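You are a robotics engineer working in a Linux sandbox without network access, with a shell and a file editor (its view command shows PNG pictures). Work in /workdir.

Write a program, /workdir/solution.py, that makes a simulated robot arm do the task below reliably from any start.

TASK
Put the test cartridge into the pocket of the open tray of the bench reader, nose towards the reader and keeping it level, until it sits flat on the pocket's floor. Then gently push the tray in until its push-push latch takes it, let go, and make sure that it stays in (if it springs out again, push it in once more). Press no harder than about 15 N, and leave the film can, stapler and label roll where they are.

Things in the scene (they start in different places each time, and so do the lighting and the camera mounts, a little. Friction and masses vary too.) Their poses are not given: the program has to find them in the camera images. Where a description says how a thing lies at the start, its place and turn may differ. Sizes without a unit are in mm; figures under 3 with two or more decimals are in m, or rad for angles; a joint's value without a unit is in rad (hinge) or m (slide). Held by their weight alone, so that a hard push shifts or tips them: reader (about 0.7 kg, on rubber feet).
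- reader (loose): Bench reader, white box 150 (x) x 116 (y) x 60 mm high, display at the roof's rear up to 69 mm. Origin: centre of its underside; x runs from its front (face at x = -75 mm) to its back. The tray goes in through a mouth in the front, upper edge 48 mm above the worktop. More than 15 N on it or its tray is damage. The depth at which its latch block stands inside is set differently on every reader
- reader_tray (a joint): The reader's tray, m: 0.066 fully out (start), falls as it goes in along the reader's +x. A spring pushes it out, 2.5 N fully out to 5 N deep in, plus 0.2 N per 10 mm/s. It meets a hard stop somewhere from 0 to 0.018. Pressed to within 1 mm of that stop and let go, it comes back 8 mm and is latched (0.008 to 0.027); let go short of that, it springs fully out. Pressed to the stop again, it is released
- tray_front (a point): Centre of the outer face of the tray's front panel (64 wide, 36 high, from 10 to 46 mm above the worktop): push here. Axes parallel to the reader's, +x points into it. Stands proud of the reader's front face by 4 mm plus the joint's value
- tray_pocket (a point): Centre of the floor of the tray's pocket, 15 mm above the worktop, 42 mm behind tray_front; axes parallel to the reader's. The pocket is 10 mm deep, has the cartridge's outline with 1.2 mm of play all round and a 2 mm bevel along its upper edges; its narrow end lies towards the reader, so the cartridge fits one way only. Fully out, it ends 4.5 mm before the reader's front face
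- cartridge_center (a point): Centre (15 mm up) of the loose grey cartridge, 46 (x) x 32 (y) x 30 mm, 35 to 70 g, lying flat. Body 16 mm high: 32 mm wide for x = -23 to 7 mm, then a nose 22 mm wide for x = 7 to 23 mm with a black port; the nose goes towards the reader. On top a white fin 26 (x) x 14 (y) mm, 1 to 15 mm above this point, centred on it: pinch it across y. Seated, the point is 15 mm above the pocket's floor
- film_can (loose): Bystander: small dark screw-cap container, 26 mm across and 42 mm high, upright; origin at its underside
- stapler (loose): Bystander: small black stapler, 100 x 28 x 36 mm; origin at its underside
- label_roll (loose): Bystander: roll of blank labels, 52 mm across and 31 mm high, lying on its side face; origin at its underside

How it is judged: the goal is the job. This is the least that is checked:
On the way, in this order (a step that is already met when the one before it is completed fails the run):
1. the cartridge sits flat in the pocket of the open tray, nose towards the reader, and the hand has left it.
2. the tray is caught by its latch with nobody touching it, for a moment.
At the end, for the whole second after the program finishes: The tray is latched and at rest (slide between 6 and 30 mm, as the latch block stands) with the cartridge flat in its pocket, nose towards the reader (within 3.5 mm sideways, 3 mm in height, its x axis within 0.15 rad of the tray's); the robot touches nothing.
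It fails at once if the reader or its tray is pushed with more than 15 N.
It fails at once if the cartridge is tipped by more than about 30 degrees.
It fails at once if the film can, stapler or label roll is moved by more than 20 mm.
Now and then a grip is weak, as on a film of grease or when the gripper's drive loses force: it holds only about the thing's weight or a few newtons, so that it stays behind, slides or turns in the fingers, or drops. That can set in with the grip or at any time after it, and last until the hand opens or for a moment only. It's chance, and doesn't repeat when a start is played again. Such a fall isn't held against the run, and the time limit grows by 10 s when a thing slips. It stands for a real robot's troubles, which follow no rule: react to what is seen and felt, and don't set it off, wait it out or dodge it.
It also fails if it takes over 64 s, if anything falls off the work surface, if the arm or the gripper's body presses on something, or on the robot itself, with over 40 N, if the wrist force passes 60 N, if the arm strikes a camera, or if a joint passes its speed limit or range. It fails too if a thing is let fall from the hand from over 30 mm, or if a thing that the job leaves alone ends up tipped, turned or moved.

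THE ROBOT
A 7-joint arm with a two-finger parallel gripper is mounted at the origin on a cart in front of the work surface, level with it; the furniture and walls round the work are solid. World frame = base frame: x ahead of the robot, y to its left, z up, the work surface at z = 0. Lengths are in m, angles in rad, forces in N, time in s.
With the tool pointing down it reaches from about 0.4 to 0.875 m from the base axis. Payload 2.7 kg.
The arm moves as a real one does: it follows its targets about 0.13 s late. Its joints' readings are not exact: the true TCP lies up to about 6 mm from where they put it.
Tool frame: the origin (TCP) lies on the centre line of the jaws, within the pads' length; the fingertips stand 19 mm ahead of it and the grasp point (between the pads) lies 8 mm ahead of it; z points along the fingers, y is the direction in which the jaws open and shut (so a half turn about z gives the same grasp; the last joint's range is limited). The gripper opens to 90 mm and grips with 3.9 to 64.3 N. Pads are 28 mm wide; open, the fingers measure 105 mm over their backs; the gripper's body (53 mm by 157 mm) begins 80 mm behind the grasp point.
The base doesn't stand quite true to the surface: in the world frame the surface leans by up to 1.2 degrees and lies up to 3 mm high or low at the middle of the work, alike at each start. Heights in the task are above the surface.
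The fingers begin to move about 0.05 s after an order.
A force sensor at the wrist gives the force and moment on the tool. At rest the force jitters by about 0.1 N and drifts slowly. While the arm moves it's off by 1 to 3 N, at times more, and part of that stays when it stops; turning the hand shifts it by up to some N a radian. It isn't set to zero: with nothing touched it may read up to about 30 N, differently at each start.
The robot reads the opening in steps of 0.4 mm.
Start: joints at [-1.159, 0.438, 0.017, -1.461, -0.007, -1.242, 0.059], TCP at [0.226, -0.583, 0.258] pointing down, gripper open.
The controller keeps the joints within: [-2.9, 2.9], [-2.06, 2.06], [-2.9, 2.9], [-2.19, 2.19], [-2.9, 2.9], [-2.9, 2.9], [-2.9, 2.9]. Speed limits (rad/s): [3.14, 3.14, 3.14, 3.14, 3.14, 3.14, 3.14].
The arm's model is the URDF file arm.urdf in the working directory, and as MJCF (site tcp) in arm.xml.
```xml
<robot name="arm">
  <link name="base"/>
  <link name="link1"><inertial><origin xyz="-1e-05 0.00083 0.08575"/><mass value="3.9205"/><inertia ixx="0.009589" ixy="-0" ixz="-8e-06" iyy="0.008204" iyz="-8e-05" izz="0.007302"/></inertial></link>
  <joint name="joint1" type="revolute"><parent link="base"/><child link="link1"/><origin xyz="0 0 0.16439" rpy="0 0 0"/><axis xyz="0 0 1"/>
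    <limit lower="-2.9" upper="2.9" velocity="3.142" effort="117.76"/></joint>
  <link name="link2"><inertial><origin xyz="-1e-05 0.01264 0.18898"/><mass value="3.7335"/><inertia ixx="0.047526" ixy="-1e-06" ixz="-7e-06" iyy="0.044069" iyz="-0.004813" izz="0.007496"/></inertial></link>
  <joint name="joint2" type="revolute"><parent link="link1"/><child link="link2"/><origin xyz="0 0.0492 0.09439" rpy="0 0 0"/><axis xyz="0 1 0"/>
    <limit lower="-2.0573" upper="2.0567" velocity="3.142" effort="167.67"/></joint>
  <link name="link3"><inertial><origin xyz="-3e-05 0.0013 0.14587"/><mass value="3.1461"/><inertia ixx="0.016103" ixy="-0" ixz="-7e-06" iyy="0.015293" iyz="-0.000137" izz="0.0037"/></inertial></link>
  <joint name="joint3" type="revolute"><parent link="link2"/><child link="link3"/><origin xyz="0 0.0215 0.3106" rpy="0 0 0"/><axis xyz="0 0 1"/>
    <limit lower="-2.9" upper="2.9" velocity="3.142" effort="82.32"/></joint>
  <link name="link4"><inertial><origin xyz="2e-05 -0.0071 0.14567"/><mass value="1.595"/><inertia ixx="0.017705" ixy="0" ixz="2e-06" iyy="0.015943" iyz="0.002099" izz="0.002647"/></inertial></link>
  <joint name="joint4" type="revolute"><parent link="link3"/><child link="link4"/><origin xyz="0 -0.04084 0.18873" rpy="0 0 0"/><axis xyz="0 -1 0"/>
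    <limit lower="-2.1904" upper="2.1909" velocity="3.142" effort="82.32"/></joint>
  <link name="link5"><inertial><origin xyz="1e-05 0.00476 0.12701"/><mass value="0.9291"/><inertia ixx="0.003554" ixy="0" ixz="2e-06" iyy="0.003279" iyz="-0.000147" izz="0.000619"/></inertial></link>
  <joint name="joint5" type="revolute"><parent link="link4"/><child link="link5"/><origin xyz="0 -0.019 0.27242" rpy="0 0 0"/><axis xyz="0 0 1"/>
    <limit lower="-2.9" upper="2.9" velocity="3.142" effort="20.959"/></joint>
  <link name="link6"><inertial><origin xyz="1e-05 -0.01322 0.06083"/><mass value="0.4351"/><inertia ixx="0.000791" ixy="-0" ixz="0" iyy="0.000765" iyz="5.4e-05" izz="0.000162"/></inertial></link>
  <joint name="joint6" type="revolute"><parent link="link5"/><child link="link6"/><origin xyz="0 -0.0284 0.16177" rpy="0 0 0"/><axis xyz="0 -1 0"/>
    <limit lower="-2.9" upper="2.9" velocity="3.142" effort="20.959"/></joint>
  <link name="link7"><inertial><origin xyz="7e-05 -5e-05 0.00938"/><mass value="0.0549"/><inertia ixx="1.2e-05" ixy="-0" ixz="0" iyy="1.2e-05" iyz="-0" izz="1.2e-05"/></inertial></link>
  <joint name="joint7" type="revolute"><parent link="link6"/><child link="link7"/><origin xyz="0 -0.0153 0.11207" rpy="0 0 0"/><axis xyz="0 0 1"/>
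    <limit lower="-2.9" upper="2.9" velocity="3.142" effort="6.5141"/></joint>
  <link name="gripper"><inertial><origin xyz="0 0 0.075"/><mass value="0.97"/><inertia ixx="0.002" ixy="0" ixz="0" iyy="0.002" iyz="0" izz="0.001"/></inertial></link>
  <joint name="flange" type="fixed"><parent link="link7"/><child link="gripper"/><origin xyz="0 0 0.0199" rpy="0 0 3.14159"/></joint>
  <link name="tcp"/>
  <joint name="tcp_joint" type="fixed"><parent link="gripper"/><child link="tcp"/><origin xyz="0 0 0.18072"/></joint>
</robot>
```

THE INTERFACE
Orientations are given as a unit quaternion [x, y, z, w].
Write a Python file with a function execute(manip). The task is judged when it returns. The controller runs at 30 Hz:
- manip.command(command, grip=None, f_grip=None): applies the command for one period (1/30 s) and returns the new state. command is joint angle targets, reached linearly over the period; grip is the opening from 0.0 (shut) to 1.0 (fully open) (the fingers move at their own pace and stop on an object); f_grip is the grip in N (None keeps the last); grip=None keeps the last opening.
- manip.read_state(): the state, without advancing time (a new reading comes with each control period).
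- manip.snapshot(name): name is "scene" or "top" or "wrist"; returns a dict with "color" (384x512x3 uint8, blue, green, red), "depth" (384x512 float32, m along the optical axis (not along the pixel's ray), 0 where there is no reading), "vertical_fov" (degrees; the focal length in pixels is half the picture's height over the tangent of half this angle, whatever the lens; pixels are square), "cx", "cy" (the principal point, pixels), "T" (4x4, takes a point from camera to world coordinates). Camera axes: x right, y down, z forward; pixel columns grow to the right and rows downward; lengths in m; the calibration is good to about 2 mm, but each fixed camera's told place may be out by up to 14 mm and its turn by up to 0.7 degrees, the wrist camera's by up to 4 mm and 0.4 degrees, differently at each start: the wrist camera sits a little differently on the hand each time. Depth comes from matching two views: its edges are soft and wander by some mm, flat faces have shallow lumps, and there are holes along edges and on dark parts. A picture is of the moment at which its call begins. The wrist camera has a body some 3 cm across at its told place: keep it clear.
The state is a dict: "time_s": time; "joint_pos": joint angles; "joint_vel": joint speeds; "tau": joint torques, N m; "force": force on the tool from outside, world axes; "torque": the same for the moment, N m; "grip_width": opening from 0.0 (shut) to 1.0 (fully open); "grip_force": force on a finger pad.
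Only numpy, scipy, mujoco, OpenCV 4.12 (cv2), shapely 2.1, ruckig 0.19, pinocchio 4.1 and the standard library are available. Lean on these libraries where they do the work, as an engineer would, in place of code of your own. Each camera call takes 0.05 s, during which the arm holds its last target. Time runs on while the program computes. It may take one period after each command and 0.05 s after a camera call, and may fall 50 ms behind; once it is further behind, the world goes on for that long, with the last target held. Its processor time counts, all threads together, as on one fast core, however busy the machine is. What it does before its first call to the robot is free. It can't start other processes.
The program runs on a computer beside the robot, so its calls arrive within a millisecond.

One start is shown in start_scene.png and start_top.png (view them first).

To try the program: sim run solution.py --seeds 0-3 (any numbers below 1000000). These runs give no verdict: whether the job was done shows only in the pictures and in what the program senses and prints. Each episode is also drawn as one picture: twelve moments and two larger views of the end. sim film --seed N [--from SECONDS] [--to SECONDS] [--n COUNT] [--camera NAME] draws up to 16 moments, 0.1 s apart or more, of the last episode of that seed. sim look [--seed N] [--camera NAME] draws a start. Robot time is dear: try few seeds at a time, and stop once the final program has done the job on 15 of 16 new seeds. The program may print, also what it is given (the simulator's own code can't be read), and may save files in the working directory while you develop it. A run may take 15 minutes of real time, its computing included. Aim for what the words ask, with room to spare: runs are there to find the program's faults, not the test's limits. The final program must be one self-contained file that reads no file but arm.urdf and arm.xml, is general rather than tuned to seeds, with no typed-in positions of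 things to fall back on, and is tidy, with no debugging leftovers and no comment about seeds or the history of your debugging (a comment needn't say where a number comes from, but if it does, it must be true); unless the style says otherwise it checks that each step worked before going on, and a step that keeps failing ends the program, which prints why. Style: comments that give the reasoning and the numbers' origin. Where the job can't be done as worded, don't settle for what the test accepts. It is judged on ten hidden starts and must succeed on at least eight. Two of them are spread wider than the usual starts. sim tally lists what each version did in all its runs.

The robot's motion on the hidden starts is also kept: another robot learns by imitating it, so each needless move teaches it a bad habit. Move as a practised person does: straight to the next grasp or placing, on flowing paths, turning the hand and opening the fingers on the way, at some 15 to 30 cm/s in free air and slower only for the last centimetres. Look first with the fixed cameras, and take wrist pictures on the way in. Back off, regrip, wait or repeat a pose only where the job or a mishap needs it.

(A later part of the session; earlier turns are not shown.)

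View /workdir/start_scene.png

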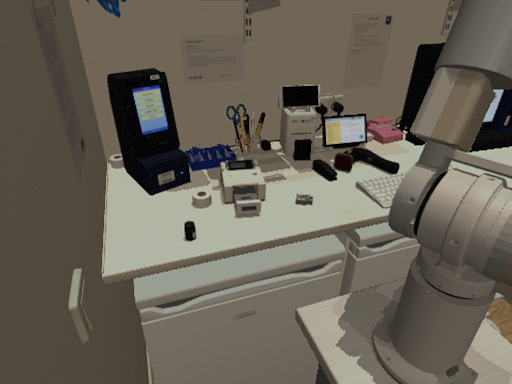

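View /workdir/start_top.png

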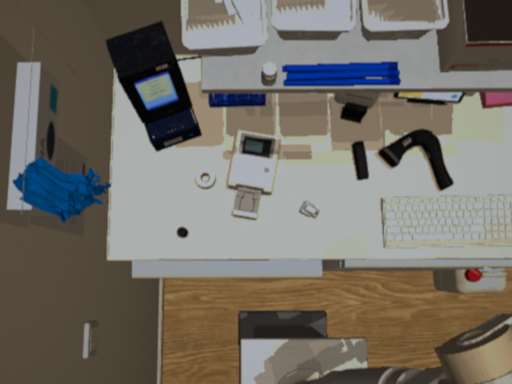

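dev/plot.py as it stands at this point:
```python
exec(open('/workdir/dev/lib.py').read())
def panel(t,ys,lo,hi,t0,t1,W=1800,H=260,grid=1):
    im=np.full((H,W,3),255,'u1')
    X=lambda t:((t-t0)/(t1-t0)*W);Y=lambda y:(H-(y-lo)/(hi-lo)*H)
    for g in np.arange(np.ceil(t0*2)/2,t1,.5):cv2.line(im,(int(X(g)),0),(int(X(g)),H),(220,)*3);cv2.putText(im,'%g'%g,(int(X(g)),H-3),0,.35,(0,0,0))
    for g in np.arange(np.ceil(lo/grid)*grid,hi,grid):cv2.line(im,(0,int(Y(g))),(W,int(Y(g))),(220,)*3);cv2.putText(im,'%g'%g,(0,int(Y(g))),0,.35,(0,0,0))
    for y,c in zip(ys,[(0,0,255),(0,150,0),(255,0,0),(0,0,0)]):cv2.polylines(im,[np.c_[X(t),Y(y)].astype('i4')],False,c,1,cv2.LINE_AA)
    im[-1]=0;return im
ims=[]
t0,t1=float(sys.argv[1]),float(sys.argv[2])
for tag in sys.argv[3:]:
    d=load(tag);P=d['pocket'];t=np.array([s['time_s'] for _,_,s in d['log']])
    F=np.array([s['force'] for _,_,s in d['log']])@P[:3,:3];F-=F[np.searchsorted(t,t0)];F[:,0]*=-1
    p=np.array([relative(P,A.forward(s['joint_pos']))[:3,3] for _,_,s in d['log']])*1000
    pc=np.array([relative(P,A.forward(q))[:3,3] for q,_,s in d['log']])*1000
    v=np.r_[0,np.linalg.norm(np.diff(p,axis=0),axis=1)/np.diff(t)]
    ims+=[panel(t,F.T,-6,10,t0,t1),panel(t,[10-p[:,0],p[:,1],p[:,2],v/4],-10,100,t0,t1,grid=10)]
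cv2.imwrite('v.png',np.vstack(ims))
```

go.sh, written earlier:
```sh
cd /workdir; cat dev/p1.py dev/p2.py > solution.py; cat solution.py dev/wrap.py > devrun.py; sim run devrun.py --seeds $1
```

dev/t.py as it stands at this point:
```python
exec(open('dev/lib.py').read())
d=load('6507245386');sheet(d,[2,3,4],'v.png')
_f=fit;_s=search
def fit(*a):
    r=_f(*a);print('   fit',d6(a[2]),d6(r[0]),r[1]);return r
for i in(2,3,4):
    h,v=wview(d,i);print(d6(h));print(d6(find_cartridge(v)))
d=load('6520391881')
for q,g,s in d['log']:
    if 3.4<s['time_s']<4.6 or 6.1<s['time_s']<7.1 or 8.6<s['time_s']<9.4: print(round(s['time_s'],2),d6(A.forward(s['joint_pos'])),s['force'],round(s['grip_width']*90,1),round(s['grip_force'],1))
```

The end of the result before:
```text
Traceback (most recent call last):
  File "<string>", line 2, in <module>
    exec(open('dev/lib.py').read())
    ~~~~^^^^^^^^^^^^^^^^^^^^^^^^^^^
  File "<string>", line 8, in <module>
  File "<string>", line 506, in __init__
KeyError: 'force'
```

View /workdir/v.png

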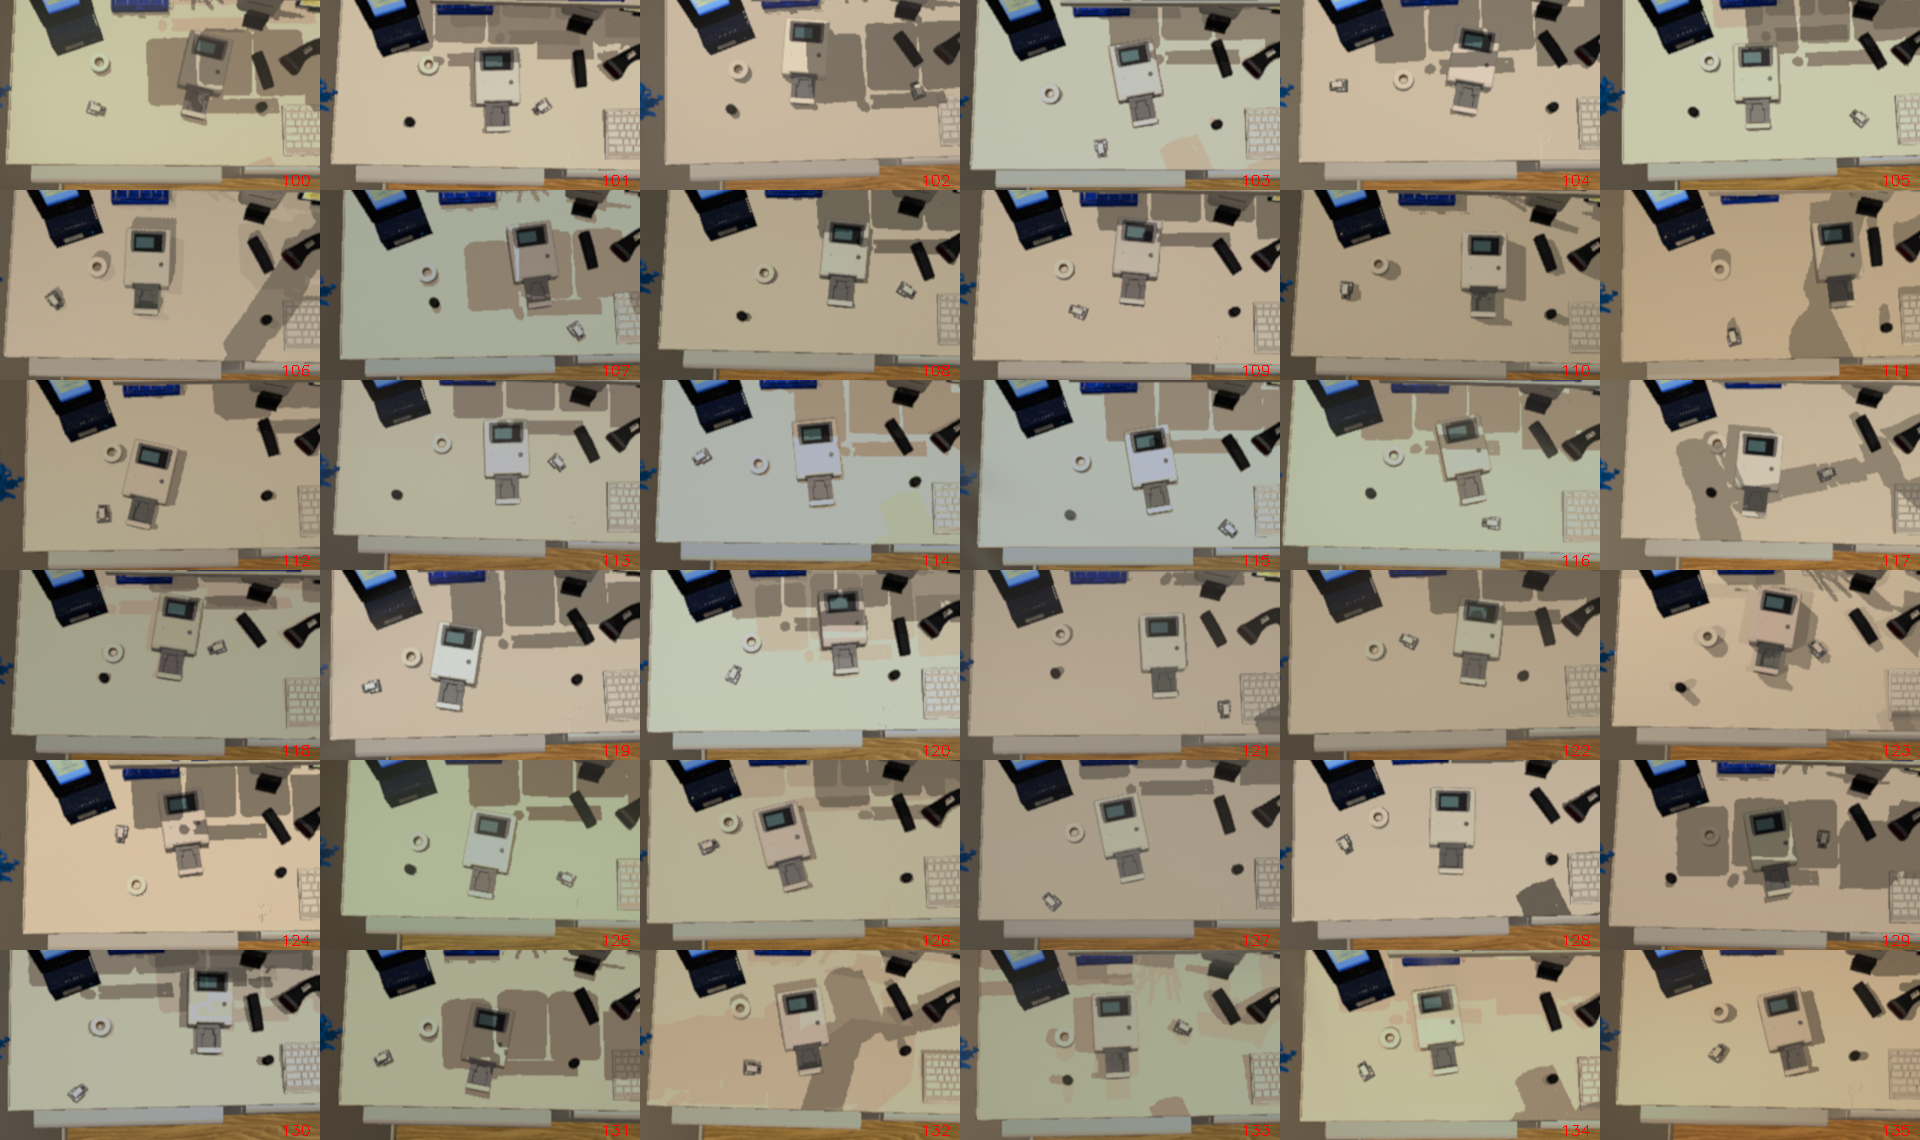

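```bash
cd /workdir; sed -i "s/0.059\])}/0.059]),'force':np.zeros(3)}/" dev/lib.py; python3 -c "
exec(open('dev/lib.py').read())
d=load('6507245386')
for i in(2,3): print(d6(find_cartridge(wview(d,i)[1])))
for f in sorted(glob.glob('data/r_*'))[-7:]:
  d=pickle.load(open(f,'rb'));i=[k for k,(n,st,_) in enumerate(d['snaps']) if st['time_s']<[t for n,t in d['ev'] if n=='press'][0]][-1];v=wview(d,i)[1];print([front_edge(v,d['pocket'],l) for l in (PANEL_TOP,ROOF)])
"; sh dev/go.sh 11,103,114,129 | tee out.txt; python3 dev/plot.py 7 17 $(grep -o 'log [0-9]*' out.txt | cut -c5-)
```

View /workdir/v.png

```text
[544.54 -99.05  -6.32 -57.66   0.02  -0.9 ]
[545.37 -98.01  -6.53 -59.38  -0.24  -1.  ]
[np.float64(-0.04066666666666666), np.float64(0.03523333333333333)]
[np.float64(-0.040214285714285716), np.float64(0.03543333333333333)]
[np.float64(-0.040785714285714286), np.float64(0.03506666666666667)]
[np.float64(-0.04058333333333334), np.float64(0.03543333333333333)]
[np.float64(-0.04075), np.float64(0.0353)]
[np.float64(-0.039857142857142855), np.float64(0.0352)]
[np.float64(-0.04041666666666666), np.float64(0.035133333333333336)]
seed 11: ran (20.47 s, 0.22 s of it while the program computed)
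  peaks (forces smoothed over 0.04 s; joint_speed as a share of its limit): {'wrist_N': 7.69, 'joint_speed': 0.57}
  printed:
    0.00-0.32 survey (array([-3. ,  0.5,  1.8]), [504.1, 418.0, -8.6, -150.0, 0.3, -0.7], [412.5, 223.9, 4.6, -12.1, 0.3, -0.7])
    0.32-4.53 approach [516.5, 421.4, 0.3, -155.9, 0.0, -1.3]
    4.53-5.53 pick ([0.2, 0.0, -38.4, 0.0, 0.0, 0.0], 14.1)
    the cartridge is not in the fingers; looking for it
    6.13-6.82 find_again [515.5, 419.7, 0.2, -155.2, 0.0, -1.3]
    6.82-8.22 pick ([-0.0, 0.0, -38.9, 0.0, 0.0, 0.0], 14.1)
    10.85-10.90 align ([-0.0, 0.0, -38.9, 0.0, 0.0, 0.0], [422.9, 225.1, 11.8, -13.5, 0.1, -0.7], True)
    11.43-11.48 align ([-0.0, 0.0, -38.9, 0.0, 0.0, 0.0], [422.6, 224.8, 11.8, -13.7, 0.1, -0.7], True)
    11.48-12.72 lower (np.True_, [-0.0, 0.1, -0.1, 0.0, 0.0, -0.0])
    12.85-13.57 withdraw ([-0.1, -0.4, 0.2, 0.1, 0.3, 0.0], [422.9, 224.8, 11.6, -13.8, -0.1, -0.7])
    14.03-17.98 press 7.8
    19.12-19.17 read_tray (np.float64(18.0), [425.3, 224.2, 11.6, -13.8, -0.1, -0.7])
    done: the cartridge is seated and the tray is latched, 18 mm out
    log 6993353092
seed 103: ran (17.01 s, 0.51 s of it while the program computed)
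  peaks (forces smoothed over 0.04 s; joint_speed as a share of its limit): {'wrist_N': 8.78, 'joint_speed': 0.61}
  printed:
    0.00-0.61 survey (array([-1.7,  0.7,  1.4]), [405.8, 191.9, -5.6, -170.0, -0.3, -1.1], [509.3, 85.6, 8.0, 9.1, -0.3, -1.1])
    0.61-4.03 approach [403.4, 169.6, -3.5, -173.1, -0.3, -0.8]
    4.03-5.39 pick ([-0.0, 0.0, -38.8, 0.0, 0.0, 0.0], 14.1)
    7.72-7.78 align ([-0.0, 0.0, -38.8, 0.0, 0.0, 0.0], [504.0, 62.6, 9.1, 10.1, -0.1, -0.8], True)
    8.31-8.36 align ([-0.0, 0.0, -38.8, 0.0, 0.0, 0.0], [504.2, 63.0, 9.1, 9.8, -0.2, -0.8], True)
    8.36-9.56 lower (np.True_, [0.1, -0.5, 0.1, -0.1, -0.0, 0.0])
    9.69-10.41 withdraw ([0.4, -0.5, 0.1, -0.9, -0.0, -0.3], [503.8, 62.5, 9.3, 9.9, -0.1, -0.8])
    10.88-14.53 press 9.7
    15.66-15.71 read_tray (np.float64(23.1), [509.4, 63.5, 9.3, 9.9, -0.1, -0.8])
    done: the cartridge is seated and the tray is latched, 23 mm out
    log 6980606737
seed 114: ran (19.36 s, 0.24 s of it while the program computed)
  peaks (forces smoothed over 0.04 s; joint_speed as a share of its limit): {'wrist_N': 7.73, 'joint_speed': 0.46}
  printed:
    0.00-0.34 survey (array([-1.2, -0.9,  3.2]), [554.7, 380.6, 5.0, 120.0, 0.1, -0.5], [477.1, 68.1, 17.6, 6.0, 0.1, -0.5])
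    0.34-4.46 approach [568.3, 399.8, -0.6, 122.5, 0.1, -1.0]
    4.46-5.69 pick ([0.1, 0.0, -38.4, 0.0, 0.0, 0.0], 14.1)
    7.49-7.54 align ([0.1, 0.0, -38.4, 0.0, 0.0, 0.0], [487.3, 85.1, 9.2, 6.2, -0.4, -0.9], True)
    8.07-8.12 align ([0.1, 0.0, -38.4, 0.0, 0.0, 0.0], [487.2, 84.9, 9.4, 5.7, -0.4, -1.0], True)
    8.12-9.36 lower (np.True_, [0.1, -0.5, -0.0, -0.0, -0.0, 0.0])
    9.49-10.21 withdraw ([-0.7, -1.0, 0.3, 0.6, 0.6, -0.2], [487.3, 85.1, 9.5, 5.3, -0.5, -0.9])
    10.68-16.88 press -6.7
    18.01-18.06 read_tray (np.float64(15.8), [502.1, 86.5, 9.7, 5.3, -0.5, -0.9])
    done: the cartridge is seated and the tray is latched, 16 mm out
    log 6991911086
seed 129: ran (14.94 s, 0.44 s of it while the program computed)
  peaks (forces smoothed over 0.04 s; joint_speed as a share of its limit): {'wrist_N': 10.11, 'joint_speed': 0.62}
  printed:
    0.00-0.54 survey (array([-1.3, -2.7,  2. ]), [585.7, -39.7, 1.2, 170.0, -0.0, -0.5], [476.3, 79.8, 17.1, 10.6, -0.0, -0.5])
    0.54-3.49 approach [589.9, -32.6, -5.7, 174.4, -0.4, -0.9]
    3.49-4.53 pick ([-0.1, 0.0, -38.1, 0.0, 0.0, 0.0], 14.1)
    6.69-6.74 align ([-0.1, 0.0, -38.1, 0.0, 0.0, 0.0], [478.4, 84.1, 10.3, 11.2, 0.2, -0.8], True)
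    7.28-7.33 align ([-0.1, 0.0, -38.1, 0.0, 0.0, 0.0], [478.6, 84.0, 10.2, 10.9, 0.2, -0.9], True)
    7.33-8.56 lower (np.True_, [0.0, 0.0, -0.1, 0.0, -0.0, -0.0])
    8.69-9.41 withdraw ([0.6, -0.4, 0.2, 0.2, -0.1, 0.5], [478.4, 83.7, 10.1, 10.7, 0.1, -1.1])
    9.88-12.46 press 16.3
    13.59-13.64 read_tray (np.float64(24.0), [477.9, 83.6, 10.1, 10.7, 0.1, -1.1])
    done: the cartridge is seated and the tray is latched, 24 mm out
    log 6974862891
seed 11 drawn, picture: /workdir/pics/film_22_11.png
seed 103 drawn, picture: /workdir/pics/film_22_103.png
seed 114 drawn, picture: /workdir/pics/film_22_114.png
seed 129 drawn, picture: /workdir/pics/film_22_129.png
4 run
```

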